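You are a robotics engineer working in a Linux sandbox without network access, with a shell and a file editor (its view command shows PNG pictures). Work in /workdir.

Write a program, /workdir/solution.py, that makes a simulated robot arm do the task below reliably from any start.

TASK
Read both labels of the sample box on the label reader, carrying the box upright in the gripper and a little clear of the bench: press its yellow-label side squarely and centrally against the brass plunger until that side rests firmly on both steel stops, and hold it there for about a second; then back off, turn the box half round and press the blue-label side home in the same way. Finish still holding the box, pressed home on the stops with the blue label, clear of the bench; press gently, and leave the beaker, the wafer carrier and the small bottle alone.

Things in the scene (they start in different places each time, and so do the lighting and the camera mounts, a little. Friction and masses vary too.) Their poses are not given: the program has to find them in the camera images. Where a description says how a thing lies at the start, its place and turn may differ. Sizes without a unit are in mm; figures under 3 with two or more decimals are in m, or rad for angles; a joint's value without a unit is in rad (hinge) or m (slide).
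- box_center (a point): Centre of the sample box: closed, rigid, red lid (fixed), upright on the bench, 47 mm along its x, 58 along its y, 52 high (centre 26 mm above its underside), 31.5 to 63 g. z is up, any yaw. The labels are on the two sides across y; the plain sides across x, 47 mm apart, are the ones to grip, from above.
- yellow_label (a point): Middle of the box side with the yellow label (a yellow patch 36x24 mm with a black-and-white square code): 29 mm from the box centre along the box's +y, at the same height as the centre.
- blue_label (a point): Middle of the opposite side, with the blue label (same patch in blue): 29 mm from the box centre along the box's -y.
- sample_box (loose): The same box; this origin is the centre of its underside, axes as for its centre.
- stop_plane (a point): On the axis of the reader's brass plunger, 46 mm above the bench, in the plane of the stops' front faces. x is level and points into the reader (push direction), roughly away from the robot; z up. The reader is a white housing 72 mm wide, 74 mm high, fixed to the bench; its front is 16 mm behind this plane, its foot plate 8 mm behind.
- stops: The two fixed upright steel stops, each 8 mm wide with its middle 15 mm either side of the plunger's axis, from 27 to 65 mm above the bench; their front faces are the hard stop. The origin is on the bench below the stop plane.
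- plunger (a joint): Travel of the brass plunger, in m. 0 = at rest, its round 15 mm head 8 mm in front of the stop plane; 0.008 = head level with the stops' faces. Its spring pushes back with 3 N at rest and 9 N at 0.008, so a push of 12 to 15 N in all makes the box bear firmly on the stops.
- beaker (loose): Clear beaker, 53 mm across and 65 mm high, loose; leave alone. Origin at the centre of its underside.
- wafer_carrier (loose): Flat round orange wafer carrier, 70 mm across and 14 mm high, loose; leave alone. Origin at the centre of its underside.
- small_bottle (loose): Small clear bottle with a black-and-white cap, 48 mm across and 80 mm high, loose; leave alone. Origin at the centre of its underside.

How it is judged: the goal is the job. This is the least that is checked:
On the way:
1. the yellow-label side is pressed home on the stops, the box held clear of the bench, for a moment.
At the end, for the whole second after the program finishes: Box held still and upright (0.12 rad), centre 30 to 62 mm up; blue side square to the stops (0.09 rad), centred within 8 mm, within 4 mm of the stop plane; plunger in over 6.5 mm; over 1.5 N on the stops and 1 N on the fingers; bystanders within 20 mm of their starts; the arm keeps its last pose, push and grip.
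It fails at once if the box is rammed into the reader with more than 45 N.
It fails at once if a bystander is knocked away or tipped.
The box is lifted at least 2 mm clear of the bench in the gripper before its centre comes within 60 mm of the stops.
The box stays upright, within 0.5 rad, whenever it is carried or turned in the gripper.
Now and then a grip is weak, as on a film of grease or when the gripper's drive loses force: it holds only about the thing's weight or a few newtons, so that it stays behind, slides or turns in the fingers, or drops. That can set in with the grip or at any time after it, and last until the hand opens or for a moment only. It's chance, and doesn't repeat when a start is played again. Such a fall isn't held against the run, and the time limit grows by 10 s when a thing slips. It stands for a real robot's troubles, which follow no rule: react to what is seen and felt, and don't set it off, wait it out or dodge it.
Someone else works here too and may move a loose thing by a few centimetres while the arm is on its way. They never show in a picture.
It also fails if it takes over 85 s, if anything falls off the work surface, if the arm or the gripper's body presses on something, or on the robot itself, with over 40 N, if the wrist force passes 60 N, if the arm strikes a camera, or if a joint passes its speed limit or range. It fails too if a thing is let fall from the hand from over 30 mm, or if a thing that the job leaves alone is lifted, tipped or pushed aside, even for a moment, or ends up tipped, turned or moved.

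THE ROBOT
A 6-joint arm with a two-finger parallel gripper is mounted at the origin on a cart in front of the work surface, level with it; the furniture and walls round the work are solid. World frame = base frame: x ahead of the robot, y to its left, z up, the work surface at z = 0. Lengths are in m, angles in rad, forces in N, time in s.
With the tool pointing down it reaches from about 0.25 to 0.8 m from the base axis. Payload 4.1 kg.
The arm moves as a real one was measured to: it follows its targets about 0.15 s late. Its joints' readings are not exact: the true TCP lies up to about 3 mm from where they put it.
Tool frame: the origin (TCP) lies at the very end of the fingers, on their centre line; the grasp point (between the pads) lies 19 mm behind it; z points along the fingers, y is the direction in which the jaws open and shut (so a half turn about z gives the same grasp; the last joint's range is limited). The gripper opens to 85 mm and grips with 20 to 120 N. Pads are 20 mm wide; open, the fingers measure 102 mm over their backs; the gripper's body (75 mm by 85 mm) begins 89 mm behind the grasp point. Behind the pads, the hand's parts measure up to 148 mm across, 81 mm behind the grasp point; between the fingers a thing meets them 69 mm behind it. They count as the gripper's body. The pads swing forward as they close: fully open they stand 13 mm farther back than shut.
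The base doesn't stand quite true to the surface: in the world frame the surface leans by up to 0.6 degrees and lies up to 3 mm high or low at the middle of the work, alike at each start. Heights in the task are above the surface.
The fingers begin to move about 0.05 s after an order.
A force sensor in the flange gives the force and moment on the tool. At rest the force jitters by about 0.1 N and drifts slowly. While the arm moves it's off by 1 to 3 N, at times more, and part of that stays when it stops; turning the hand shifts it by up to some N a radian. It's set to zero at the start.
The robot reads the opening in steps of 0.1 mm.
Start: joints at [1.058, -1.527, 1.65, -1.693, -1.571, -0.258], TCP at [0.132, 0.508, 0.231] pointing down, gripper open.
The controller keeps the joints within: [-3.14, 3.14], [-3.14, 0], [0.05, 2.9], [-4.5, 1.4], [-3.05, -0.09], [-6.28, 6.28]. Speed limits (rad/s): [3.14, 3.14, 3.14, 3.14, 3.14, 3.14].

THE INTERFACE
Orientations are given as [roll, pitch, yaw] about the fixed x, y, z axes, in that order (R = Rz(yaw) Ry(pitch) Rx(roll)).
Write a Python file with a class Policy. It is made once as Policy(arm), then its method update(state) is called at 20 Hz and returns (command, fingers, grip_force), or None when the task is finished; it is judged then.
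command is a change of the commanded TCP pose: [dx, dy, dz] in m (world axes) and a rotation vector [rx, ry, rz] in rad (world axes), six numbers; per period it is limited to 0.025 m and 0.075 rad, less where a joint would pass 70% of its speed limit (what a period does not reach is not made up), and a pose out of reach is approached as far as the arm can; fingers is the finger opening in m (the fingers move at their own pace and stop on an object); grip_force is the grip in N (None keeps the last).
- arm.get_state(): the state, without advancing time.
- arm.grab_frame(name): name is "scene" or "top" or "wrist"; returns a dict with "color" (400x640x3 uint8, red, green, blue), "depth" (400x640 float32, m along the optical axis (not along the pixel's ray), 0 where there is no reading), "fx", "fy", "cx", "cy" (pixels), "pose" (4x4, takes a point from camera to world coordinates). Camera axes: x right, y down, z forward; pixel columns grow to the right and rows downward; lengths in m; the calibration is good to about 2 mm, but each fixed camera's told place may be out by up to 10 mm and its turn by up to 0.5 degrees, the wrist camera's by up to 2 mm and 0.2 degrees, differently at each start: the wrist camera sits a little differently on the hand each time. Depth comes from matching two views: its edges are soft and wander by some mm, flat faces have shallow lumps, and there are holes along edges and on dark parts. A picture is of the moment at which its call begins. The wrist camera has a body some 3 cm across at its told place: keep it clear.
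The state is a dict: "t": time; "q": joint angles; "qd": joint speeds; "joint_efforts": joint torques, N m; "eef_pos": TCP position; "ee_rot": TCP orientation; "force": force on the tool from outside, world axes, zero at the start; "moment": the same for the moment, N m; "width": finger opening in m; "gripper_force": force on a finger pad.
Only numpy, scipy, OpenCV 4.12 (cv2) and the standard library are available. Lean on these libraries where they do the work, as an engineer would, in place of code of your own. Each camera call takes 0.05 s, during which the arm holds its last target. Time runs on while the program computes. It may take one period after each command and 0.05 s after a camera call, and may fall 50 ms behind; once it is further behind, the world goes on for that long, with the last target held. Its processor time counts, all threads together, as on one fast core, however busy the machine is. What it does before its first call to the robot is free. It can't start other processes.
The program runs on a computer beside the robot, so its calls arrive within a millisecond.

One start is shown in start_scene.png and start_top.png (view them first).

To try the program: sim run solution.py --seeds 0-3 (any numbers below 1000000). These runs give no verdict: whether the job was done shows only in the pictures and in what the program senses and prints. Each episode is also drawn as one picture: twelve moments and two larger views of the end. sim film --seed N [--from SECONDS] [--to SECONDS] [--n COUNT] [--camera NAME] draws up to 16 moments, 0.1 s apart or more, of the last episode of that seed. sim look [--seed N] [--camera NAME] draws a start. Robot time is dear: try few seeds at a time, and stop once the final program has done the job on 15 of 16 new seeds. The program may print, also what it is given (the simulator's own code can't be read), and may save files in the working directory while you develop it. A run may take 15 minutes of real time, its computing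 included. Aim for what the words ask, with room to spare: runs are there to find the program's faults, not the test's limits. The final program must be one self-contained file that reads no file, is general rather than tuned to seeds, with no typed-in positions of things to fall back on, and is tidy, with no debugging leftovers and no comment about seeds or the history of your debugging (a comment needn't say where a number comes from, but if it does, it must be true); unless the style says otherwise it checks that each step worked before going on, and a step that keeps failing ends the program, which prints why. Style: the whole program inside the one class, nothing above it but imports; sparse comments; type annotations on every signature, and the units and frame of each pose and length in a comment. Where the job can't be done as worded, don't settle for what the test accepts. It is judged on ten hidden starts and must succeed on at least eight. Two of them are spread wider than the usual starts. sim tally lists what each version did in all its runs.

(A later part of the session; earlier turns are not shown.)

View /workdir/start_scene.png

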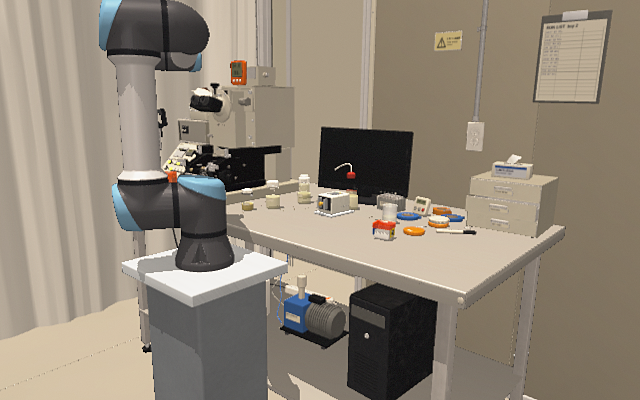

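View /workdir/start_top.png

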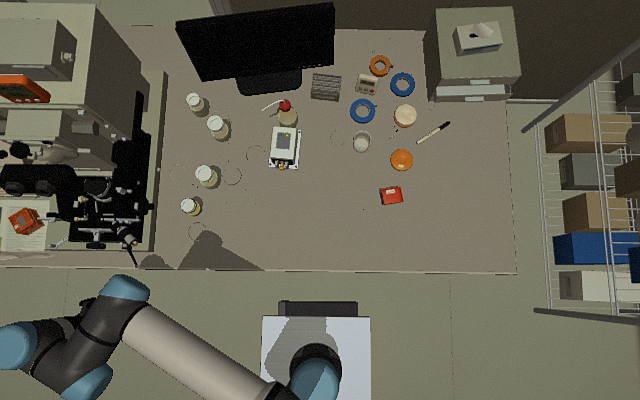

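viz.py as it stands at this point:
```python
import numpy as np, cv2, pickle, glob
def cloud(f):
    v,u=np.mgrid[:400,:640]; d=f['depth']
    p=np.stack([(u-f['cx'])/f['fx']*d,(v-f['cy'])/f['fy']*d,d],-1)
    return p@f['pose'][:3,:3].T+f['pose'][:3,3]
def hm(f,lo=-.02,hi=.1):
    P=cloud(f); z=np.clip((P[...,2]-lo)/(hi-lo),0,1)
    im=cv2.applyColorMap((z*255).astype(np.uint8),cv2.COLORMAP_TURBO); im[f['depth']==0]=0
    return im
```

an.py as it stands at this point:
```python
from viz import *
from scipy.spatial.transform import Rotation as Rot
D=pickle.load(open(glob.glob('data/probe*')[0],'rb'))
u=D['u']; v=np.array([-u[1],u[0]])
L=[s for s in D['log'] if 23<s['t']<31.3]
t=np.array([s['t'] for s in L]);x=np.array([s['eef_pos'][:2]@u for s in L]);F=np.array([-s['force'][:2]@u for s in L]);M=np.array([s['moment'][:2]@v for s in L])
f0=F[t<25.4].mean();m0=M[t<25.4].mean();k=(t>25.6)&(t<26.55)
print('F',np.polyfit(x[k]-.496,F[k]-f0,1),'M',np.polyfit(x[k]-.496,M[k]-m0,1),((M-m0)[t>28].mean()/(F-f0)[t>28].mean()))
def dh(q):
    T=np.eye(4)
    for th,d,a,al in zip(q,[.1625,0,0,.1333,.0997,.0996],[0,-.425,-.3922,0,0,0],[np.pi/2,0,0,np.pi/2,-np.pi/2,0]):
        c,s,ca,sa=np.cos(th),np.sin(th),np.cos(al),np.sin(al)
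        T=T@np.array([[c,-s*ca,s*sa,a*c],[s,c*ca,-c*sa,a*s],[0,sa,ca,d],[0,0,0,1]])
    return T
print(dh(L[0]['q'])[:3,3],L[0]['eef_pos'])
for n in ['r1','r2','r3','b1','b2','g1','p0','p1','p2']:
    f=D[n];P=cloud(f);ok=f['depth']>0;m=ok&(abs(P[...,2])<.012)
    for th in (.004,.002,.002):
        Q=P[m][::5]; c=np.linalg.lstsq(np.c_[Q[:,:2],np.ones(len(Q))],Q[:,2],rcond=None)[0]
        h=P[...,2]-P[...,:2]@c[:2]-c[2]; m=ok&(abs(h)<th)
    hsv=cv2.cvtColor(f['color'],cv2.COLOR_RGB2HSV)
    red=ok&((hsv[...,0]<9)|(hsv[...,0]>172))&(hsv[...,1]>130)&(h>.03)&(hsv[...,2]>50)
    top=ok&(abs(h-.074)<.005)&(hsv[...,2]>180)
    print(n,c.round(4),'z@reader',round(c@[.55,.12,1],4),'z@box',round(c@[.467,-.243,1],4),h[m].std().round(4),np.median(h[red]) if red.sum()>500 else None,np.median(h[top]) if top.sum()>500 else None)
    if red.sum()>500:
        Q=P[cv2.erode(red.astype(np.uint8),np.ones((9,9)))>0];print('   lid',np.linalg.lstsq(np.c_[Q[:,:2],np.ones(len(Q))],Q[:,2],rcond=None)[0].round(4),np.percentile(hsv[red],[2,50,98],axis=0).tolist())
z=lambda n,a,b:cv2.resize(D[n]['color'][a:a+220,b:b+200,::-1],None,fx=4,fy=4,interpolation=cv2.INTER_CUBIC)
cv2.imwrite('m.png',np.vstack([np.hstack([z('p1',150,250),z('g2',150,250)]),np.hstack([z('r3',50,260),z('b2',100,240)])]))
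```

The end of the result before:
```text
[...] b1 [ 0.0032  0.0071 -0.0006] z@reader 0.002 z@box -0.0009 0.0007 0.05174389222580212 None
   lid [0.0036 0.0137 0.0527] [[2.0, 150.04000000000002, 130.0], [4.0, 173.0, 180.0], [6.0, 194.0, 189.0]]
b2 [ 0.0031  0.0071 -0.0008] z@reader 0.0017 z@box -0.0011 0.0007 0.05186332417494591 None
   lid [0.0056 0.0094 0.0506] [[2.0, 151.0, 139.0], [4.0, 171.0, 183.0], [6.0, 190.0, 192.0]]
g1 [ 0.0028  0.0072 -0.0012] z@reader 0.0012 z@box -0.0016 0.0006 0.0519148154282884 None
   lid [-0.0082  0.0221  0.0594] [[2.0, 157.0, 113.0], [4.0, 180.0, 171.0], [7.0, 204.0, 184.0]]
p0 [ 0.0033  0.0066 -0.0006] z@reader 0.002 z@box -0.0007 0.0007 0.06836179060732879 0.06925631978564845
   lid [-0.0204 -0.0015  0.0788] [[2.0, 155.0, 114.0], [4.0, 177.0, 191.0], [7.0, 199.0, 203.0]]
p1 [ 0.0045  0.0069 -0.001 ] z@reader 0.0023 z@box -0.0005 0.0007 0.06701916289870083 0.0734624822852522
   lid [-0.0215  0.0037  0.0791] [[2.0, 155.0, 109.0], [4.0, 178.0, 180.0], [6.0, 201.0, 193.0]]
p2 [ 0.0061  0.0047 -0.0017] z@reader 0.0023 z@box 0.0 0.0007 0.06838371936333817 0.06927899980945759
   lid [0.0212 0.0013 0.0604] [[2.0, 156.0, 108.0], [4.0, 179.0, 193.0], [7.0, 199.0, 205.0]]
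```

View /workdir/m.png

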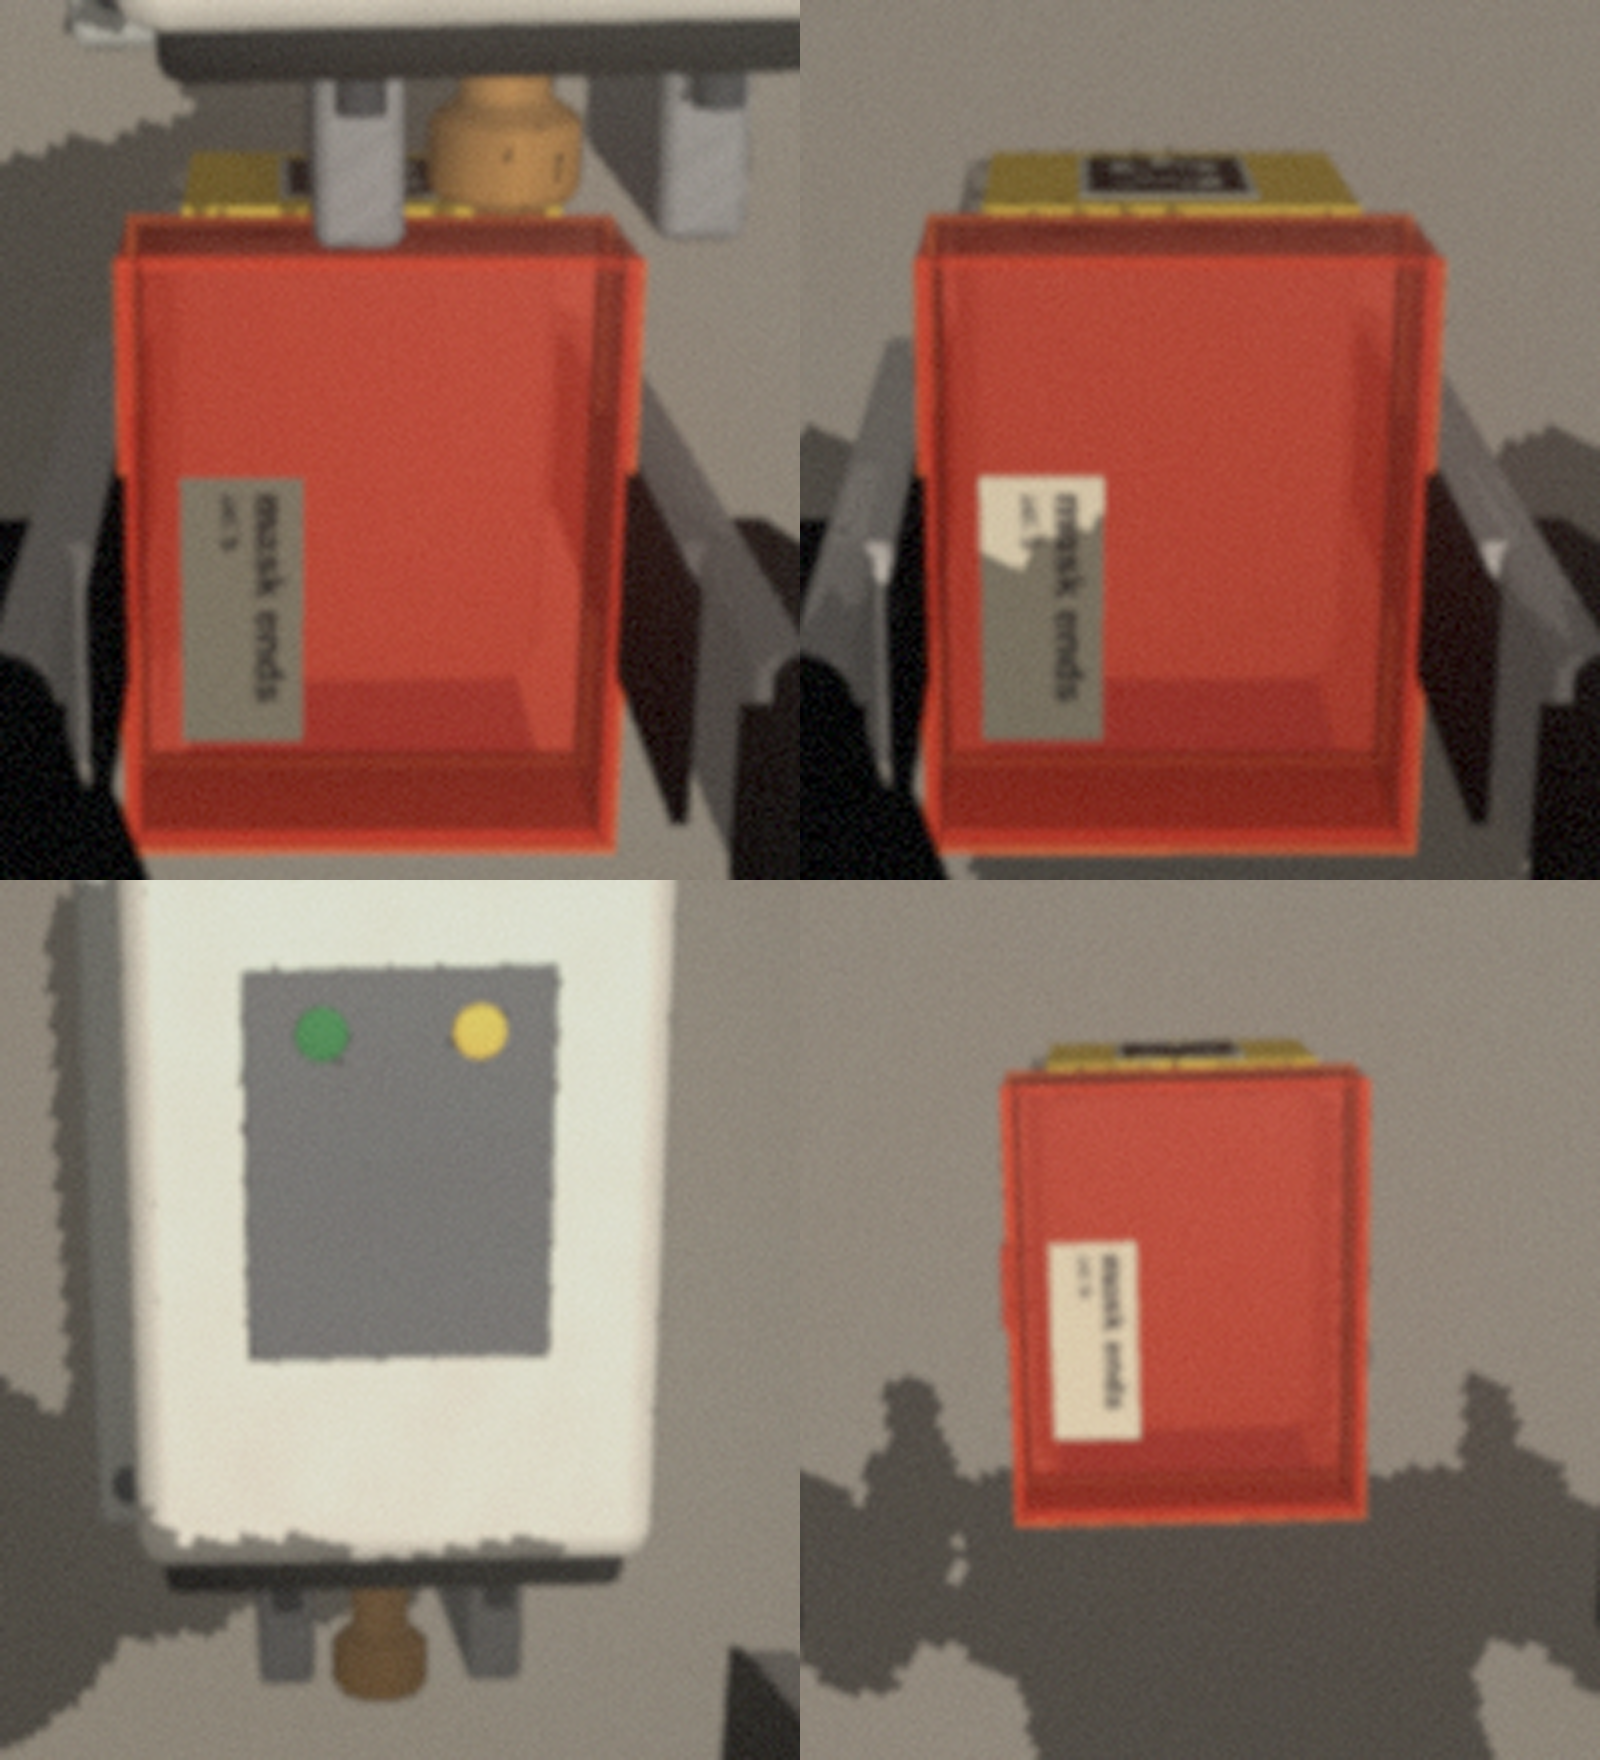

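```bash
cd /workdir; cat > solution.py <<'E'
from collections.abc import Callable, Iterator
from typing import Any

import cv2
import numpy as np
from scipy import ndimage, stats
from scipy.spatial import cKDTree
from scipy.spatial.transform import Rotation


class Policy:
    """Presses the yellow and then the blue label of the sample box on the reader.

    Lengths are in m, angles in rad, forces in N, moments in N m; poses are 4x4 matrices.
    Frames, all with z up:
      bench   the world frame, levelled to the measured bench top (z = 0 on it); the default
      hand    origin at the TCP, x towards the wrist camera's side; its yaw is the "heading"
      lid     origin in the middle of the lid's top, x through a label
      reader  origin on the bench under the stop plane, x into the reader
    The steps are generators that yield once per control period.
    """

    class Setback(Exception):
        """A step did not work."""

    BOX = np.array([0.058, 0.047, 0.052])  # m, lid frame
    READER_TOP = np.array([0.100, 0.072])  # m, reader frame; the length is approximate
    READER_HEIGHT = 0.074  # m above the bench
    PLUNGER_HEIGHT = 0.046  # m above the bench
    HOUSING_SETBACK = 0.016  # m behind the stop plane
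    STROKE = 0.008  # m of plunger travel
    SPRING_RATE = 750.0  # N/m

    LOOK_HEIGHT = 0.125  # m, TCP above the bench
    HOVER_HEIGHT = 0.090  # m, TCP above the bench
    GRASP_HEIGHT = 0.007  # m, TCP above the box's underside
    STANDOFF = 0.085  # m from the stop plane to the box centre while turning
    WIDE, NARROW, SHUT = 0.085, 0.062, 0.035  # m, finger openings
    GRIP = 60.0  # N
    PUSH = 13.5  # N
    SENSOR_LEVER = 0.272  # m from the centre of the held box up to the moment's reference point
    HOLD_TIME = 1.2  # s
    MAX_SETBACKS = 6

    def __init__(self, arm: Any) -> None:
        self.arm = arm
        self.state = arm.get_state()
        self.to_bench = np.eye(4)  # world -> bench
        self.sent = self._hand_in_world()  # hand pose last commanded, world frame
        self.pos = self.sent[:3, 3].copy()  # TCP target, m, bench frame
        self.heading = self._yaw(self.sent)  # target, rad, bench frame
        self.opening = self.WIDE
        self.hand_in_camera = np.linalg.inv(arm.grab_frame("wrist")["pose"]) @ self.sent
        self.reader = np.eye(4)  # bench frame
        self.box_xy = np.zeros(2)  # last seen, m, bench frame
        self.box_yaw = 0.0  # last seen, rad, bench frame
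        self.top_shift = np.zeros(2)  # m, top camera's xy -> bench frame
        self.first_obstacles = np.empty((0, 3))  # m, bench frame
        self.obstacles = np.empty((0, 3))  # m, bench frame
        self.gripped: np.ndarray | None = None  # lid pose when gripped, hand frame
        self.held = np.eye(4)  # latest lid pose, hand frame
        self.camera_side_label = ""
        self.at_reader = False
        self.next_look = 0.0  # s
        self.job = self._job()

    def update(self, state: dict) -> tuple[np.ndarray, float, float] | None:
        self.state = state
        try:
            next(self.job)
        except StopIteration:
            return None
        except self.Setback as why:
            print(f"Giving up: {why}")
            return None
        return self._command(), self.opening, self.GRIP

    # The job

    def _job(self) -> Iterator[None]:
        labels = ["yellow", "blue"]
        reader_found = False
        setbacks = 0
        recover = False
        while labels:
            try:
                if recover:
                    yield from self._let_go()
                    recover = False
                if not reader_found:
                    yield from self._find_reader()
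                    reader_found = True
                if self.gripped is None:
                    yield from self._pick()
                yield from self._back_off(self._watch_grip)
                side = 1 if labels[0] == self.camera_side_label else -1
                yield from self._carry(side)
                push = yield from self._press(side)
                print(f"{self.state['t']:.1f} s: {labels.pop(0)} label held home with {push:.1f} N")
            except self.Setback as why:
                setbacks += 1
                if setbacks > self.MAX_SETBACKS:
                    raise
                print(f"{self.state['t']:.1f} s: {why}; trying again")
                recover = True

    def _find_reader(self) -> Iterator[None]:
        """Finds reader and box with the top camera, then measures bench and reader from close by."""
        rough, yaw = self._survey()
        centre = rough
        for _ in range(4):
            # Straight above the housing the camera sees its top and none of its sides.
            camera = np.linalg.inv(self.hand_in_camera)[:2, 3]  # m, hand frame
            goal = self._pose([*centre, self.LOOK_HEIGHT], yaw) @ [-0.030, -camera[1], 0, 1]
            via = np.array([*goal[:2], max(self.pos[2], goal[2])])
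            yield from self._move(goal[:3], yaw, speed=0.25, via=via)
            self._level()
            self.reader, seen = self._see_reader(self._look("wrist"), centre)
            centred = np.linalg.norm(seen - centre) < 0.004 and abs(self._yaw(self.reader) - yaw) < 0.05
            centre, yaw = seen, self._yaw(self.reader)
            if centred:
                self.top_shift = centre - rough
                self.box_xy = self.box_xy + self.top_shift
                self.first_obstacles[:, :2] += self.top_shift
                return
        raise self.Setback("the views of the reader disagree")

    def _pick(self) -> Iterator[None]:
        lid = yield from self._find_box()
        self.opening = self.NARROW
        for _ in range(4):
            yield from self._move([*lid[:2, 3], self.HOVER_HEIGHT], self._grasp_heading(self._yaw(lid)))
            frame = self._look("wrist")
            lid = self._standing_lid(frame)
            if np.linalg.norm(lid[:2, 3] - self.pos[:2]) < 0.004:
                break
        else:
            raise self.Setback("the box keeps moving")
        self._map_obstacles(frame)

        def watch_box() -> None:
            if self._look_due():
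                now = self._standing_lid(self._look("wrist"))
                if np.linalg.norm(now[:2, 3] - lid[:2, 3]) > 0.004:
                    raise self.Setback("the box was moved")

        goal = lid[:3, 3] + [0, 0, self.GRASP_HEIGHT - self.BOX[2]]  # m, bench frame
        yield from self._move(goal, self._grasp_heading(self._yaw(lid)), speed=0.06,
                              via=np.array([*goal[:2], self.HOVER_HEIGHT]), watch=watch_box)
        self.opening = self.SHUT
        yield from self._wait(0.6)
        frame = self._look("wrist")
        lid = self._standing_lid(frame)
        self.held = self.gripped = np.linalg.inv(frame["hand"]) @ lid
        if np.linalg.norm(self.held[:2, 3]) > 0.007 or abs(self._yaw(self.held)) > 0.05:
            raise self.Setback("the box is not square between the fingers")
        self._watch_grip()
        self.camera_side_label = self._read_label(frame, lid)
        yield from self._move([*self.pos[:2], self._press_height()], speed=0.04, watch=self._watch_grip)

    def _find_box(self) -> Iterator[None]:
        """Looks where the box was last seen, then from higher up; returns the lid pose, bench frame."""
        self.opening = self.WIDE
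        height = self.LOOK_HEIGHT
        for _ in range(4):
            heading = self._grasp_heading(self.box_yaw)
            goal = self._pose([*self.box_xy, height], heading) @ [-0.030, 0, 0, 1]
            yield from self._move(goal[:3], heading, speed=0.22)
            frame = self._look("wrist")
            if self._see_lid(frame) is not None:
                return self._standing_lid(frame)
            height = min(height + 0.05, 0.23)
        raise self.Setback("the box's lid is not to be seen")

    def _carry(self, side: int) -> Iterator[None]:
        """Brings the box before the reader and turns the label on the hand's +x or -x side to it."""
        spot = self._turning_spot()
        via, clear = self._plan(self.pos[:2], spot)
        height = self._press_height()
        if not clear:
            height += 0.095  # m; over the tallest bystander
            yield from self._move([*self.pos[:2], height], watch=self._watch_grip)
        if np.linalg.norm(spot - self.pos[:2]) > 0.005:
            yield from self._move([*spot, height], via=np.array([*via, height]), watch=self._watch_grip)
        heading = self._yaw(self.reader) - self._yaw(self.held)
        if side < 0:
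            heading += np.pi if self.heading > heading else -np.pi
        yield from self._move([*spot, height], heading, watch=self._watch_grip)
        yield from self._move(self._before_stops(self.STANDOFF), watch=self._watch_grip)

    def _press(self, side: int) -> Iterator[None]:
        """Presses the box home, squares it on both stops and holds it; returns the push, N."""
        reach = self.BOX[0] / 2 + side * self.held[0, 3]  # m from the TCP to the label
        lead = 0.009  # m from the label to the plunger's head at the start
        self.at_reader = True
        yield from self._move(self._before_stops(reach + self.STROKE + lead), speed=0.05,
                              watch=self._watch_grip)
        rest = []
        for _ in range(6):
            yield
            rest.append(self._wrench())
        zero = np.mean(rest, axis=0)

        start, heading, began = self.pos.copy(), self.heading, self.state["t"]
        advance = trim = twist = 0.0  # m along the reader's x; rad about the label; N m
        touched = home_since = None
        while True:
            self._watch_grip()
            now = self.state["t"]
            force, moment = np.split(self._wrench() - zero, 2)
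            # The moment drifts far less than the force, so the push is read from it.
            push, sideways = moment[1] / self.SENSOR_LEVER, moment[0] / self.SENSOR_LEVER
            twist += 0.5 * (moment[2] - reach * sideways - twist)
            travel = (self._hand()[:3, 3] - start) @ self.reader[:3, 0]  # m
            if touched is None and push > 1.5:
                touched = travel
            if max(push, np.linalg.norm(force)) > 25:
                raise self.Setback("the push grew too hard")
            if travel > lead + self.STROKE + 0.009 or now - began > 12:
                raise self.Setback("the box does not come home on the stops")

            if abs(push - self.PUSH) < 1.0 and abs(twist) < 0.030:
                if travel - touched < self.STROKE - 0.0015:
                    raise self.Setback("the box met something before the plunger was in")
                home_since = home_since or now
                if now - home_since >= self.HOLD_TIME:
                    self.next_look = now
                    self._watch_grip()
                    return push
            else:
                home_since = None

            # The last part of the hold is made with the arm still, as it will be left.
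            if home_since is None or now - home_since < 0.4:
                if push < 9.5:
                    advance += np.clip(0.17 * (8.8 - push) / self.SPRING_RATE, 0.00007, 0.0004)
                else:
                    advance += 1.5e-5 * (self.PUSH - push)
                    # Bearing on one stop alone twists the hand: give way until both share the load.
                    trim = np.clip(trim + 0.010 * twist, -0.04, 0.04)
            self.pos = start + self.reader[:3, :3] @ [advance, -reach * trim, 0]
            self.heading = heading + trim
            yield

    def _back_off(self, watch: Callable[[], None] | None = None) -> Iterator[None]:
        if self.at_reader:
            yield from self._move(self._before_stops(self.STANDOFF), speed=0.05, watch=watch)
            self.at_reader = False

    def _let_go(self) -> Iterator[None]:
        """Stands the box on the bench, if it is in the hand, then opens and rises clear of it."""
        if self.gripped is not None:
            if self.at_reader and self._gap_under_box() > 0.003:
                yield from self._back_off()
            yield from self._wait(0.25)
            for _ in range(8):
                drop = min(self._gap_under_box() - 0.0015, self.pos[2] - self.GRASP_HEIGHT)  # m
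                if drop < 0.001:
                    break
                yield from self._move(self.pos - [0, 0, max(drop - 0.004, min(drop, 0.004))], speed=0.04)
        self.gripped, self.at_reader = None, False
        self.opening = self.NARROW + 0.006
        yield from self._wait(0.5)
        yield from self._move([*self.pos[:2], max(self.pos[2], self.LOOK_HEIGHT)])

    def _watch_grip(self) -> None:
        if self.state["gripper_force"] < 0.4 * self.GRIP or abs(self.state["width"] - self.BOX[1]) > 0.007:
            raise self.Setback("the fingers have lost their grip")
        if not self._look_due():
            return
        for _ in range(2):
            frame = self._look("wrist")
            lid = self._see_lid(frame)
            if lid is not None:
                self.held = np.linalg.inv(frame["hand"]) @ lid
                slip = np.linalg.inv(self.gripped) @ self.held
                turned = Rotation.from_matrix(slip[:3, :3]).magnitude()
                if np.linalg.norm(slip[:3, 3]) < 0.003 and turned < 0.05:
                    return
        raise self.Setback("the box slipped in the fingers")

    # Places and paths

    def _grasp_heading(self, box_yaw: float) -> float:
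        """Of the two headings that grip the plain sides, the one nearer the reader's; rad."""
        ahead = self._yaw(self.reader)
        heading = ahead + (box_yaw - ahead + np.pi / 2) % np.pi - np.pi / 2
        other = heading + np.copysign(np.pi, self.heading - heading)
        return other if abs(other - self.heading) < 0.6 and abs(other - ahead) < 4.0 else heading

    def _press_height(self) -> float:
        """TCP height, m, that puts the box's centre level with the plunger."""
        return self.PLUNGER_HEIGHT + self.BOX[2] / 2 - self.held[2, 3]

    def _before_stops(self, distance: float) -> np.ndarray:
        """TCP position (m, bench frame) on the plunger's axis, `distance` m before the stop plane."""
        # The fingers centre the box, so the sideways offset seen in the hand is the camera's
        # own error, and the reader was seen with the same.
        return (self.reader @ [-distance, -self.gripped[1, 3], self._press_height(), 1])[:3]

    def _clearance(self, xy: np.ndarray) -> np.ndarray:
        """Free room, m, round the carrying hand at the places `xy` (m, bench frame)."""
        room = np.full(xy.shape[:-1], 0.1)
        for above, radius in ((-1.0, 0.040), (0.055, 0.050), (0.090, 0.075)):  # m: box, fingers, knuckles
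            points = self.obstacles[self.obstacles[:, 2] > above, :2]
            if len(points):
                room = np.minimum(room, cKDTree(points).query(xy, distance_upper_bound=0.2)[0] - radius)
        return room

    def _turning_spot(self) -> np.ndarray:
        """A place before the reader with room to turn the hand; m, bench frame."""
        grid = np.mgrid[-0.04:0.001:0.01, -0.05:0.051:0.01].reshape(2, -1).T  # m, reader frame
        spots = self._before_stops(self.STANDOFF)[:2] + grid @ self.reader[:2, :2].T
        crowding = np.maximum(0.012 - self._clearance(spots), 0)
        return spots[np.argmin(np.linalg.norm(grid, axis=1) + 10 * crowding)]

    def _plan(self, start: np.ndarray, end: np.ndarray) -> tuple[np.ndarray, bool]:
        """Control point of the best low curve from start to end (m, bench frame), and if it is clear."""
        vias = (start + end) / 2 + np.mgrid[-0.21:0.211:0.03, -0.21:0.211:0.03].reshape(2, -1).T
        paths = self._curve(start, vias[:, None], end, np.linspace(0, 1, 30)[:, None])
        room = self._clearance(paths)
        steps = np.linalg.norm(np.diff(paths, axis=1), axis=2)
        cost = (steps * (1 + (np.maximum(0.035 - room[:, 1:], 0) / 0.010) ** 2)).sum(axis=1)
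        clear = room.min(axis=1) > min(0.005, room[0, 0] - 0.002, room[0, -1] - 0.002)
        best = np.argmin(cost + 1000 * ~clear)
        return vias[best], bool(clear[best])

    # Motion

    def _move(self, goal: Any, heading: float | None = None, speed: float = 0.12,
              via: np.ndarray | None = None, watch: Callable[[], None] | None = None) -> Iterator[None]:
        """Moves the TCP to `goal`, bending towards `via` (m, bench frame), at a mean `speed` in m/s."""
        start, goal, first_heading = self.pos.copy(), np.asarray(goal, float), self.heading
        via = (start + goal) / 2 if via is None else via
        turn = 0.0 if heading is None else heading - first_heading
        length = np.linalg.norm(via - start) + np.linalg.norm(goal - via)
        if length < 0.0005 and abs(turn) < 0.001:
            return
        duration = max(length / speed, abs(turn) / 0.8, 0.4)
        began, force = self.state["t"], self.state["force"]
        while True:
            elapsed = self.state["t"] - began
            share = min((elapsed + 0.05) / duration, 1.0)
            share *= share * (3 - 2 * share)
            # The force reading shifts as the hand turns.
            if np.linalg.norm(self.state["force"] - force) > 20 + 5 * abs(turn) * share:
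                self._stop()
                raise self.Setback("the hand ran into something")
            if watch:
                watch()
            self.pos = self._curve(start, via, goal, share)
            self.heading = first_heading + turn * share
            yield
            error = np.linalg.inv(self._hand()) @ self._pose(goal, first_heading + turn)
            if share == 1 and np.linalg.norm(error[:3, 3]) < 0.0004 and abs(self._yaw(error)) < 0.002:
                return
            if elapsed > duration + 1.5:
                self._stop()
                self.sent = self._hand_in_world()
                raise self.Setback("the arm did not reach its target")

    def _stop(self) -> None:
        hand = self._hand()
        self.pos = hand[:3, 3]
        self.heading += self._yaw(self._pose(np.zeros(3), -self.heading) @ hand)

    def _wait(self, seconds: float) -> Iterator[None]:
        until = self.state["t"] + seconds
        while self.state["t"] < until:
            yield

    def _command(self) -> np.ndarray:
        """This period's step towards the target: m and rad, world frame."""
        target = np.linalg.inv(self.to_bench) @ self._pose(self.pos, self.heading)
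        shift = target[:3, 3] - self.sent[:3, 3]
        turn = Rotation.from_matrix(target[:3, :3] @ self.sent[:3, :3].T).as_rotvec()
        shift *= 0.023 / max(np.linalg.norm(shift), 0.023)
        turn *= 0.072 / max(np.linalg.norm(turn), 0.072)
        self.sent[:3, 3] += shift
        self.sent[:3, :3] = Rotation.from_rotvec(turn).as_matrix() @ self.sent[:3, :3]
        return np.concatenate([shift, turn])

    def _hand_in_world(self) -> np.ndarray:
        pose = self._pose(self.state["eef_pos"], 0.0)
        pose[:3, :3] = Rotation.from_euler("xyz", self.state["ee_rot"]).as_matrix() @ np.diag([1, -1, -1])
        return pose

    def _hand(self) -> np.ndarray:
        return self.to_bench @ self._hand_in_world()

    def _wrench(self) -> np.ndarray:
        """Force (N) and moment (N m) on the tool, along the reader frame's axes."""
        axes = self.reader[:3, :3].T @ self.to_bench[:3, :3]
        return np.concatenate([axes @ self.state["force"], axes @ self.state["moment"]])

    # Vision

    def _look(self, name: str) -> dict:
        """A camera frame whose "pose", and for the wrist camera "hand", are in the bench frame."""
        frame = dict(self.arm.grab_frame(name))
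        frame["pose"] = self.to_bench @ frame["pose"]
        frame["hand"] = frame["pose"] @ self.hand_in_camera
        return frame

    def _look_due(self) -> bool:
        if self.state["t"] < self.next_look:
            return False
        self.next_look = self.state["t"] + 0.19
        return True

    def _survey(self) -> tuple[np.ndarray, float]:
        """Notes box and obstacles from the top camera; returns the housing's centre (m) and yaw (rad)."""
        frame = self._look("top")
        cloud, valid = self._heights(frame)
        height = cloud[..., 2]
        red = self._red(frame) & valid & (np.abs(height - self.BOX[2]) < 0.020)
        self.box_xy, self.box_yaw = self._best_rectangle(cloud, red, self.BOX[:2], "box")
        top = ndimage.binary_opening(ndimage.binary_closing(
            valid & (np.abs(height - self.READER_HEIGHT) < 0.009)), np.ones((5, 5)))
        centre, yaw = self._best_rectangle(cloud, top, self.READER_TOP, "reader")
        self.first_obstacles = self._obstacles_in(frame, 0.20, 0.050)
        return centre, yaw

    def _level(self) -> None:
        """Lays the bench frame on the bench top as the wrist camera sees it."""
        frame = self._look("wrist")
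        cloud, valid = self._cloud(frame), frame["depth"] > 0
        plane = self._plane(cloud[valid & (np.abs(cloud[..., 2]) < 0.012)][::10], (0.004, 0.002))
        self.to_bench = np.linalg.inv(self._plane_pose(plane, np.zeros(2))) @ self.to_bench

    def _see_reader(self, frame: dict, near: np.ndarray) -> tuple[np.ndarray, np.ndarray]:
        """The reader's pose and the xy of its housing's centre (m), both in the bench frame."""
        cloud = self._cloud(frame)
        top = (np.abs(cloud[..., 2] - self.READER_HEIGHT) < 0.004) & (
            np.linalg.norm(cloud[..., :2] - near, axis=2) < 0.11)
        top = cv2.morphologyEx(top.astype(np.uint8), cv2.MORPH_CLOSE, np.ones((3, 3)))
        top = cv2.morphologyEx(top, cv2.MORPH_OPEN, np.ones((21, 21))).astype(bool)
        centre, yaw = self._best_rectangle(cloud, top & (frame["depth"] > 0), self.READER_TOP, "reader")
        face = self._pose([*centre, self.READER_HEIGHT], yaw)
        grey = cv2.cvtColor(frame["color"], cv2.COLOR_RGB2GRAY)
        (left, right, front), turn = self._edges(frame, grey, face, self.READER_TOP / 2, -1)
        if abs(left + right - self.READER_TOP[1]) > 0.004:
            raise self.Setback("the reader's outline is unclear")
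        face = face @ self._pose([0, (left - right) / 2, 0], turn)
        reader = face @ self._pose([-front - self.HOUSING_SETBACK, 0, -self.READER_HEIGHT], 0.0)

        head = (reader @ [-self.STROKE / 2, 0, self.PLUNGER_HEIGHT, 1])[:3]  # m, bench frame
        hsv = cv2.cvtColor(frame["color"], cv2.COLOR_RGB2HSV)
        brass = (hsv[..., 0] > 8) & (hsv[..., 0] < 30) & (hsv[..., 1] > 90)
        if np.count_nonzero(np.linalg.norm(cloud[brass] - head, axis=1) < 0.012) < 30:
            raise self.Setback("no plunger shows at the reader's front")
        return reader, face[:2, 3]

    def _see_lid(self, frame: dict) -> np.ndarray | None:
        """The lid's pose (bench frame, x towards the hand's +x), or None unless all of it shows."""
        red = self._red(frame) & (frame["depth"] > 0.1)
        red = cv2.morphologyEx(red.astype(np.uint8), cv2.MORPH_CLOSE, np.ones((5, 5)))
        outlines = cv2.findContours(red, cv2.RETR_EXTERNAL, cv2.CHAIN_APPROX_SIMPLE)[0]
        for outline in sorted(outlines, key=cv2.contourArea, reverse=True)[:3]:
            hull = cv2.convexHull(outline)[:, 0]
            middle = cv2.boxPoints(cv2.minAreaRect(hull)).mean(axis=0)
            core = cv2.fillConvexPoly(np.zeros_like(red), np.int32(middle + 0.7 * (hull - middle)), 1)
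            rows, columns = np.nonzero((core > 0) & (frame["depth"] > 0.1))
            if len(rows) < 200:
                continue
            points = self._points(frame, rows[::3], columns[::3])
            centre = np.median(points, axis=0)
            if not 0.035 < centre[2] < max(0.075, frame["hand"][2, 3] + 0.065):
                continue
            self.box_xy = centre[:2] if centre[2] < 0.075 or self.gripped is not None else self.box_xy
            face = self._plane_pose(self._plane(points, (0.004, 0.002)), centre[:2])
            camera = np.linalg.inv(face) @ frame["pose"]  # in the face's frame
            rays = self._rays(frame, hull[:, 1], hull[:, 0]) @ camera[:3, :3].T
            xy, size, yaw = self._rectangle(camera[:2, 3] - rays[:, :2] * camera[2, 3] / rays[:, 2:])
            if np.any(np.abs(size - self.BOX[:2] - [0.003, 0]) > [0.009, 0.006]):
                continue
            face = face @ self._pose([*xy, 0], yaw)
            if face[:3, 0] @ frame["hand"][:3, 0] < 0:
                face = face @ self._pose(np.zeros(3), np.pi)
            # The end nearer the camera shows the lid's skirt too, so the far end is measured.
            far = -1 if face[:3, 0] @ (frame["pose"][:3, 3] - face[:3, 3]) > 0 else 1
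            redness = cv2.subtract(frame["color"][..., 0], frame["color"][..., 1])
            (left, right, end), turn = self._edges(frame, redness, face, size / 2, far)
            lid = face @ self._pose([far * (end - self.BOX[0] / 2), (left - right) / 2, 0], turn)
            self.box_xy, self.box_yaw = lid[:2, 3], self._yaw(lid)
            return lid
        return None

    def _standing_lid(self, frame: dict) -> np.ndarray:
        """The lid's pose (bench frame) of the box standing upright on the bench."""
        lid = self._see_lid(frame)
        if lid is None:
            raise self.Setback("the box is not where it was seen")
        if lid[2, 2] < np.cos(0.15) or abs(lid[2, 3] - self.BOX[2]) > 0.008:
            raise self.Setback("the box does not stand upright on the bench")
        return lid

    def _gap_under_box(self) -> float:
        """Height of the box's lowest corner over the bench, m; 0 if the box is not in sight."""
        frame = self._look("wrist")
        lid = self._see_lid(frame)
        if lid is None:
            return 0.0
        heights = self._cloud(frame)[::4, ::4, 2]
        bench = np.median(heights[np.abs(heights) < 0.006])
        return lid[2, 3] - lid[2, 2] * self.BOX[2] - np.abs(lid[2, :2]) @ self.BOX[:2] / 2 - bench

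    def _read_label(self, frame: dict, lid: np.ndarray) -> str:
        """The colour of the label on the lid frame's +x side."""
        across, down = np.meshgrid(np.outer([-1, 1], np.linspace(0.011, 0.016, 6)), np.linspace(0.018, 0.034, 9))
        patch = np.stack([np.full_like(down, self.BOX[0] / 2), across, -down], axis=-1)  # m, lid frame
        red, green, blue = (self._sample(frame, frame["color"][..., i], lid, patch) for i in range(3))
        yellowness = np.median((np.minimum(red, green) - blue) / (red + green + blue + 1))
        if abs(yellowness) < 0.08:
            raise self.Setback("the label's colour is unclear")
        return "yellow" if yellowness > 0 else "blue"

    def _map_obstacles(self, wrist: dict) -> None:
        """Adds what both cameras see now, with the hand over the box, to the first survey."""
        top = self._look("top")
        top["pose"][:2, 3] += self.top_shift
        self.obstacles = np.vstack([self.first_obstacles, self._obstacles_in(top, 0.11, 0.090),
                                    self._obstacles_in(wrist, self.HOVER_HEIGHT - 0.005, 0.050)])

    def _obstacles_in(self, frame: dict, ceiling: float, skip: float) -> np.ndarray:
        """Points (m, bench frame) on things lower than `ceiling` m and over `skip` m from the box."""
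        cloud, valid = self._heights(frame)
        height, camera = cloud[..., 2], frame["pose"][:3, 3]
        valid &= ~ndimage.maximum_filter((frame["depth"] > 0) & (height > ceiling), 11)
        beyond_edge = ndimage.minimum_filter(valid & (height < -0.05), 3)
        things = ndimage.binary_opening(valid & (height > 0.008), np.ones((3, 3)))
        # Where the view falls past the bench, its crossing with the bench's plane is out of bounds.
        void = camera + (cloud[beyond_edge] - camera) * camera[2] / (camera[2] - height[beyond_edge, None])
        points = np.vstack([cloud[things], void])
        points = points[np.linalg.norm(points[:, :2] - self.box_xy, axis=1) > skip]
        cells = np.round(points / [0.005, 0.005, 0.020]).astype(int)
        return points[np.unique(cells @ [1_000_000, 1000, 1], return_index=True)[1]]

    def _heights(self, frame: dict) -> tuple[np.ndarray, np.ndarray]:
        """Each pixel's point (m), z taken from the bench in this view, and which are within reach."""
        cloud = self._cloud(frame)
        valid = (frame["depth"] > 0) & (np.linalg.norm(cloud[..., :2], axis=2) < 0.85) & (cloud[..., 0] > 0.2)
        plane = self._plane(cloud[valid & (np.abs(cloud[..., 2]) < 0.03)][::10], (0.010, 0.006, 0.004))
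        cloud[..., 2] -= cloud[..., :2] @ plane[:2] + plane[2]
        return cloud, valid

    def _best_rectangle(self, cloud: np.ndarray, mask: np.ndarray, size: np.ndarray,
                        name: str) -> tuple[np.ndarray, float]:
        """Centre (m) and outward yaw (rad), bench frame, of the patch in `mask` closest to `size` (m)."""
        patches, count = ndimage.label(mask)
        found = [self._rectangle(cloud[patches == i][:, :2]) for i in range(1, count + 1)]
        misfits = [np.abs(seen / size - 1).max() for _, seen, _ in found]
        if not found or min(misfits) > 0.45:
            raise self.Setback(f"the {name} is not to be seen")
        centre, _, yaw = found[int(np.argmin(misfits))]
        outward = np.arctan2(centre[1], centre[0]) / 2
        return centre, outward + (yaw - outward + np.pi / 2) % np.pi - np.pi / 2

    def _edges(self, frame: dict, image: np.ndarray, face: np.ndarray, half: np.ndarray,
               end: int) -> tuple[list[float], float]:
        """Measures three edges of a flat rectangle at about the pose `face`, with half sizes `half` (m).

        Returns the distances (m, face frame) to its +y, -y and `end` * x edges, and its yaw there (rad).
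        """
        offsets = np.linspace(-0.005, 0.005, 101)  # m across the edge
        distances, turns = [], []
        for normal in np.array([[0, 1, 0], [0, -1, 0], [end, 0, 0]]):
            tangent = np.cross([0, 0, 1], normal)
            distance = np.abs(normal[:2]) @ half
            along = np.linspace(-0.8, 0.8, 24) * (np.abs(tangent[:2]) @ half)
            points = along[:, None, None] * tangent + (distance + offsets)[:, None] * normal
            slopes = ndimage.gaussian_filter1d(self._sample(frame, image, face, points), 4, axis=1, order=1)
            line = stats.theilslopes(offsets[np.abs(slopes).argmax(axis=1)], along)
            distances.append(distance + line.intercept)
            turns.append(-line.slope)
        return distances, float(np.median(turns))

    # Geometry

    @staticmethod
    def _red(frame: dict) -> np.ndarray:
        hue, saturation, value = cv2.split(cv2.cvtColor(frame["color"], cv2.COLOR_RGB2HSV))
        return ((hue < 9) | (hue > 172)) & (saturation > 120) & (value > 50)

    @staticmethod
    def _rays(frame: dict, rows: np.ndarray, columns: np.ndarray) -> np.ndarray:
        return np.stack([(columns - frame["cx"]) / frame["fx"], (rows - frame["cy"]) / frame["fy"],
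                         np.ones(rows.shape)], axis=-1)

    def _points(self, frame: dict, rows: np.ndarray, columns: np.ndarray) -> np.ndarray:
        """The points seen at these pixels; m, bench frame."""
        points = self._rays(frame, rows, columns) * frame["depth"][rows, columns, None]
        return points @ frame["pose"][:3, :3].T + frame["pose"][:3, 3]

    def _cloud(self, frame: dict) -> np.ndarray:
        return self._points(frame, *np.indices(frame["depth"].shape))

    @staticmethod
    def _sample(frame: dict, image: np.ndarray, pose: np.ndarray, points: np.ndarray) -> np.ndarray:
        """Values of `image` at `points` (m, in the frame whose bench-frame pose is `pose`)."""
        to_camera = np.linalg.inv(frame["pose"]) @ pose
        x, y, z = np.moveaxis(points @ to_camera[:3, :3].T + to_camera[:3, 3], -1, 0)
        pixels = [frame["fy"] * y / z + frame["cy"], frame["fx"] * x / z + frame["cx"]]
        return ndimage.map_coordinates(image, pixels, output=float, order=1, mode="nearest")

    @staticmethod
    def _plane(points: np.ndarray, tolerances: tuple[float, ...]) -> np.ndarray:
        """(a, b, c) of z = a x + b y + c through `points` (m), dropping those beyond each tolerance (m)."""
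        design = np.column_stack([points[:, :2], np.ones(len(points))])
        plane = np.linalg.lstsq(design, points[:, 2], rcond=None)[0]
        for tolerance in tolerances:
            keep = np.abs(design @ plane - points[:, 2]) < tolerance
            plane = np.linalg.lstsq(design[keep], points[keep, 2], rcond=None)[0]
        return plane

    @classmethod
    def _plane_pose(cls, plane: np.ndarray, xy: np.ndarray) -> np.ndarray:
        """A pose on `plane` over `xy` (m), with z along its normal."""
        pose = cls._pose([*xy, plane @ [*xy, 1]], 0.0)
        pose[:3, :3] = Rotation.align_vectors([-plane[0], -plane[1], 1], [0, 0, 1])[0].as_matrix()
        return pose

    @staticmethod
    def _rectangle(xy: np.ndarray) -> tuple[np.ndarray, np.ndarray, float]:
        """Centre (m), long and short side (m) and the long side's yaw (rad) of the rectangle round `xy`."""
        centre, size, degrees = cv2.minAreaRect(np.float32(xy * 1000))
        yaw = np.radians(degrees) + (np.pi / 2 if size[1] > size[0] else 0)
        return np.array(centre) / 1000, np.sort(size)[::-1] / 1000, yaw

    @staticmethod
    def _curve(start: np.ndarray, via: np.ndarray, end: np.ndarray, share: Any) -> np.ndarray:
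        return (1 - share) ** 2 * start + 2 * share * (1 - share) * via + share ** 2 * end

    @staticmethod
    def _pose(position: Any, yaw: float) -> np.ndarray:
        pose = np.eye(4)
        pose[:3, :3] = Rotation.from_euler("z", yaw).as_matrix()
        pose[:3, 3] = position
        return pose

    @staticmethod
    def _yaw(pose: np.ndarray) -> float:
        return float(np.arctan2(pose[1, 0], pose[0, 0]))
E
cat > off.py <<'E'
from viz import *
import time
from solution import Policy
np.set_printoptions(precision=4,suppress=True,linewidth=170)
D=pickle.load(open(glob.glob('data/probe*')[0],'rb'))
class A:
    cur='r3'
    def get_state(s): return D['r3']['st']
    def grab_frame(s,n): return D['top'] if n=='top' else D[s.cur]
a=A();p=Policy(a)
t=time.time();c,y=p._survey();print(c,y,p.box_xy,p.box_yaw,len(p.first_obstacles),time.time()-t)
p._level();print(p.to_bench)
for n in ['r3','r1','r2']:
    a.cur=n;t=time.time()
    try:
        r,cc=p._see_reader(p._look('wrist'),c);print(n,r[:3,3],p._yaw(r),cc,r[:2,3]@D['u'],time.time()-t)
    except Exception as e: print(n,e)
for n in ['b1','b2','g0','g1','g2','p0','p1','p2']:
    a.cur=n;f=p._look('wrist');t=time.time();l=p._see_lid(f);dt=time.time()-t
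    h=np.linalg.inv(f['hand'])@l
    print(n,l[:3,3],round(p._yaw(l),4),h[:3,3],h[2,:2],round(p._yaw(h),4),p._read_label(f,l),round(dt,3),round(p._gap_under_box(),4))
E
python3 off.py
```

```text
Traceback (most recent call last):
  File "/workdir/off.py", line 11, in <module>
    t=time.time();c,y=p._survey();print(c,y,p.box_xy,p.box_yaw,len(p.first_obstacles),time.time()-t)
                      ~~~~~~~~~^^
  File "/workdir/solution.py", line 420, in _survey
    centre, yaw = self._best_rectangle(cloud, top, self.READER_TOP, "reader")
                  ~~~~~~~~~~~~~~~~~~~~^^^^^^^^^^^^^^^^^^^^^^^^^^^^^^^^^^^^^^^
  File "/workdir/solution.py", line 554, in _best_rectangle
    raise self.Setback(f"the {name} is not to be seen")
solution.Policy.Setback: the reader is not to be seen
```

```bash
cd /workdir; cat > off2.py <<'E'
exec(open('off.py').read().split('t=time.time();c,y')[0])
from scipy import ndimage
f=p._look('top');cl,v=p._heights(f);h=cl[...,2]
print(np.percentile(h[150:175,268:285],[5,50,95]))
m=ndimage.binary_opening(ndimage.binary_closing(v&(abs(h-.074)<.009)),np.ones((5,5)))
l,n=ndimage.label(m)
for i in range(1,n+1): print(p._rectangle(cl[l==i][:,:2]),(l==i).sum(),(f['depth'][l==i]==0).sum())
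E
python3 off2.py
```

```text
[0.0605 0.0743 0.0809]
(array([0.4499, 0.264 ]), array([0.6646, 0.0228]), np.float64(0.9235071009468948)) 40 1
(array([0.4341, 0.0882]), array([0.3949, 0.0651]), np.float64(0.3375761079289098)) 663 3
(array([0.6063, 0.5269]), array([0.0227, 0.0105]), np.float64(0.0737957027857697)) 40 0
(array([0.4861, 0.5157]), array([0.0157, 0.01  ]), np.float64(0.11523541313140577)) 25 0
(array([0.3589, 0.1657]), array([0.4   , 0.0273]), np.float64(1.1154925862969713)) 88 1
(array([0.3767, 0.5302]), array([0.0378, 0.0286]), np.float64(0.05592797246593964)) 145 0
(array([0.3181, 0.3553]), array([0.736 , 0.0488]), np.float64(1.4172175525263706)) 272 3
(array([0.3611, 0.6042]), array([0.0436, 0.0217]), np.float64(1.8060376402288534)) 108 0
```

```bash
cd /workdir; python3 - <<'E'
s=open('solution.py').read()
s=s.replace("""        top = ndimage.binary_opening(ndimage.binary_closing(
            valid & (np.abs(height - self.READER_HEIGHT) < 0.009)), np.ones((5, 5)))
        centre, yaw = self._best_rectangle(cloud, top, self.READER_TOP, "reader")
""","""        top = valid & (np.abs(height - self.READER_HEIGHT) < 0.011)
        top &= ndimage.binary_opening(ndimage.binary_closing(top), np.ones((7, 7)))
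        centre, yaw = self._best_rectangle(cloud, top, self.READER_TOP, "reader")
""")
s=s.replace("""        top = cv2.morphologyEx(top.astype(np.uint8), cv2.MORPH_CLOSE, np.ones((3, 3)))
        top = cv2.morphologyEx(top, cv2.MORPH_OPEN, np.ones((21, 21))).astype(bool)
        centre, yaw = self._best_rectangle(cloud, top & (frame["depth"] > 0), self.READER_TOP, "reader")
""","""        filled = cv2.morphologyEx(top.astype(np.uint8), cv2.MORPH_CLOSE, np.ones((5, 5)))
        top &= cv2.morphologyEx(filled, cv2.MORPH_OPEN, np.ones((21, 21))) > 0
        centre, yaw = self._best_rectangle(cloud, top, self.READER_TOP, "reader")
""")
open('solution.py','w').write(s)
E
python3 off.py
```

```text
[0.572  0.1373] 0.23611939093486978 [ 0.4613 -0.2325] -1.1523383520845991 6604 0.06040048599243164
[[ 1.     -0.      0.0041  0.    ]
 [-0.      1.      0.0069  0.    ]
 [-0.0041 -0.0069  1.      0.0002]
 [ 0.      0.      0.      1.    ]]
r3 [0.5243 0.1092 0.    ] 0.32056127159293446 [0.5832 0.1287] 0.5330438635866416 0.020770549774169922
r1 [0.5215 0.1044 0.    ] 0.32193520098984363 [0.582  0.1246] 0.5289154642761986 0.01846027374267578
r2 [0.5219 0.1045 0.    ] 0.3240548420556017 [0.5823 0.1248] 0.529346094429143 0.020349740982055664
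b1 [ 0.4676 -0.2445  0.051 ] -1.1161 [-0.0162  0.0007 -0.0689] [-0.0106  0.0202] 0.017 yellow 0.004 -0.0005
b2 [ 0.4677 -0.2441  0.0508] -1.1104 [ 0.0135  0.001  -0.0292] [-0.0026  0.0175] 0.0228 yellow 0.004 -0.0003
g0 [ 0.4678 -0.2442  0.0504] -1.1145 [ 0.0015 -0.      0.0427] [-0.007   0.0134] 0.001 yellow 0.005 -0.0001
g1 [ 0.4694 -0.2439  0.0503] -1.117 [0.0016 0.0014 0.0422] [-0.0083  0.0139] -0.0014 yellow 0.004 -0.0001
g2 [ 0.4692 -0.2435  0.0698] -1.116 [0.0016 0.0014 0.0422] [-0.0061  0.0155] -0.0004 yellow 0.005 0.0191
p0 [0.4394 0.0964 0.0677] 0.3006 [0.0017 0.0014 0.0422] [-0.0054  0.0152] -0.002 yellow 0.005 0.016
p1 [0.4872 0.1114 0.0666] 0.2996 [0.0017 0.0014 0.0422] [-0.0074  0.0153] -0.003 yellow 0.004 0.0145
p2 [0.437  0.0927 0.0677] -2.8408 [0.0017 0.0014 0.0423] [-0.0073  0.0114] -0.002 yellow 0.005 0.0161
```

```bash
cd /workdir; python3 - <<'E'
s=open('solution.py').read()
s=s.replace("    HOUSING_SETBACK = 0.016  # m behind the stop plane\n","    TOP_SETBACK = 0.0215  # m from the stop plane to the front edge of the housing's white top\n").replace("HOUSING_SETBACK","TOP_SETBACK")
open('solution.py','w').write(s)
E
cat > devtail.py <<'E'

import pickle, sys, time
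Base = Policy
class Policy(Base):
    def __init__(s, arm):
        s.L=[]; s.F=[]; s.recent=[]
        super().__init__(arm)
    def _look(s,name):
        f=super()._look(name); who=sys._getframe(1).f_code.co_name
        r=(s.state['t'],who,name,dict(f,pose=f['pose'].copy()))
        if who in('_watch_grip','watch_box'): s.recent=(s.recent+[r])[-3:]
        else: s.F.append(r)
        return f
    def _let_go(s):
        s.F+=s.recent; yield from super()._let_go()
    def _plan(s,a,b):
        r=super()._plan(a,b)
        if np.linalg.norm(a-b)>.02:
            room=s._clearance(s._curve(a,r[0],b,np.linspace(0,1,30)[:,None]))
            print('plan',a.round(3),b.round(3),'via',(r[0]-(a+b)/2).round(2),r[1],'room',room.min().round(3),'spot off',np.linalg.norm(b-s._before_stops(s.STANDOFF)[:2]).round(3))
            s.plan=(a,r[0],b,s.obstacles)
        return r
    def _press(s,side):
        r=yield from super()._press(side)
        s.F+=s.recent[-1:]; v=s.loc
        print('  side',side,'F',v['force'].round(1),'M',v['moment'].round(3),'twist %.3f trim %.4f touched %.4f stroke %.4f dur %.1f'%(v['twist'],v['trim'],v['touched'],v['travel']-v['touched'],v['now']-v['began']),'held',s.held[:3,3].round(4),'reader',s.reader[:2,3].round(3),round(s._yaw(s.reader),2))
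        return r
    def _watch_grip(s):
        fr=sys._getframe(1)
        if fr.f_code.co_name=='_press': s.loc=dict(fr.f_locals); s.L[-1]['p']={k:s.loc.get(k) for k in('push','twist','trim','advance','travel','force','sideways')}
        super()._watch_grip()
    def update(s,st):
        s.L.append(dict(st,pos=s.pos.copy(),heading=s.heading,held=s.held.copy(),gripped=s.gripped))
        r=super().update(st)
        if r is None:
            n=f'data/run_{int(time.time())%100000}_{int(s.reader[0,3]*1000)}.pkl'; print(n)
            pickle.dump(dict(L=s.L,F=s.F,plan=getattr(s,'plan',None),reader=s.reader,to_bench=s.to_bench),open(n,'wb'))
        return r
E
cat solution.py devtail.py > dev.py; sim run dev.py --seeds 1-2
```

```text
seed 1: ran (40.55 s)
  peaks (forces smoothed over 0.04 s; joint_speed as a share of its limit): {'wrist_N': 13.33, 'joint_speed': 0.4}
  printed:
    plan [ 0.468 -0.244] [0.437 0.078] via [-0.18  0.15] False room -0.015 spot off 0.0
      side 1 F [-13.    0.5   2.9] M [-0.042  3.625  0.01 ] twist 0.015 trim -0.0005 touched 0.0106 stroke 0.0081 dur 6.0 held [-0.0001  0.0014  0.0439] reader [0.517 0.106] 0.32
    25.6 s: yellow label held home with 13.3 N
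      side -1 F [-12.9  -0.2   2.5] M [-0.054  3.638 -0.   ] twist 0.004 trim 0.0023 touched 0.0089 stroke 0.0079 dur 6.7 held [-0.      0.0015  0.0439] reader [0.517 0.106] 0.32
    39.2 s: blue label held home with 13.4 N
    data/run_13656_517.pkl
seed 2: ran (69.35 s)
  peaks (forces smoothed over 0.04 s; joint_speed as a share of its limit): {'wrist_N': 13.63, 'joint_speed': 0.4}; upsets: ['sample_box was moved 19 mm at 4.7 s']
  printed:
    plan [ 0.541 -0.251] [0.398 0.198] via [ 0.12 -0.18] False room 0.003 spot off 0.0
    33.8 s: the box does not come home on the stops; trying again
      side -1 F [-13.1   0.5   3.1] M [-0.025  3.664  0.005] twist 0.006 trim 0.0051 touched 0.0092 stroke 0.0080 dur 7.4 held [-0.0001 -0.0003  0.0444] reader [0.479 0.174] -0.28
    53.1 s: yellow label held home with 13.5 N
      side 1 F [-13.2   0.    2.5] M [-0.072  3.666 -0.026] twist -0.017 trim 0.0040 touched 0.0084 stroke 0.0080 dur 6.7 held [-0.     -0.0002  0.0444] reader [0.479 0.174] -0.28
    68.0 s: blue label held home with 13.5 N
    data/run_13716_479.pkl
seed 1 drawn, picture: /workdir/pics/film_5_1.png
seed 2 drawn, picture: /workdir/pics/film_5_2.png
2 run
```

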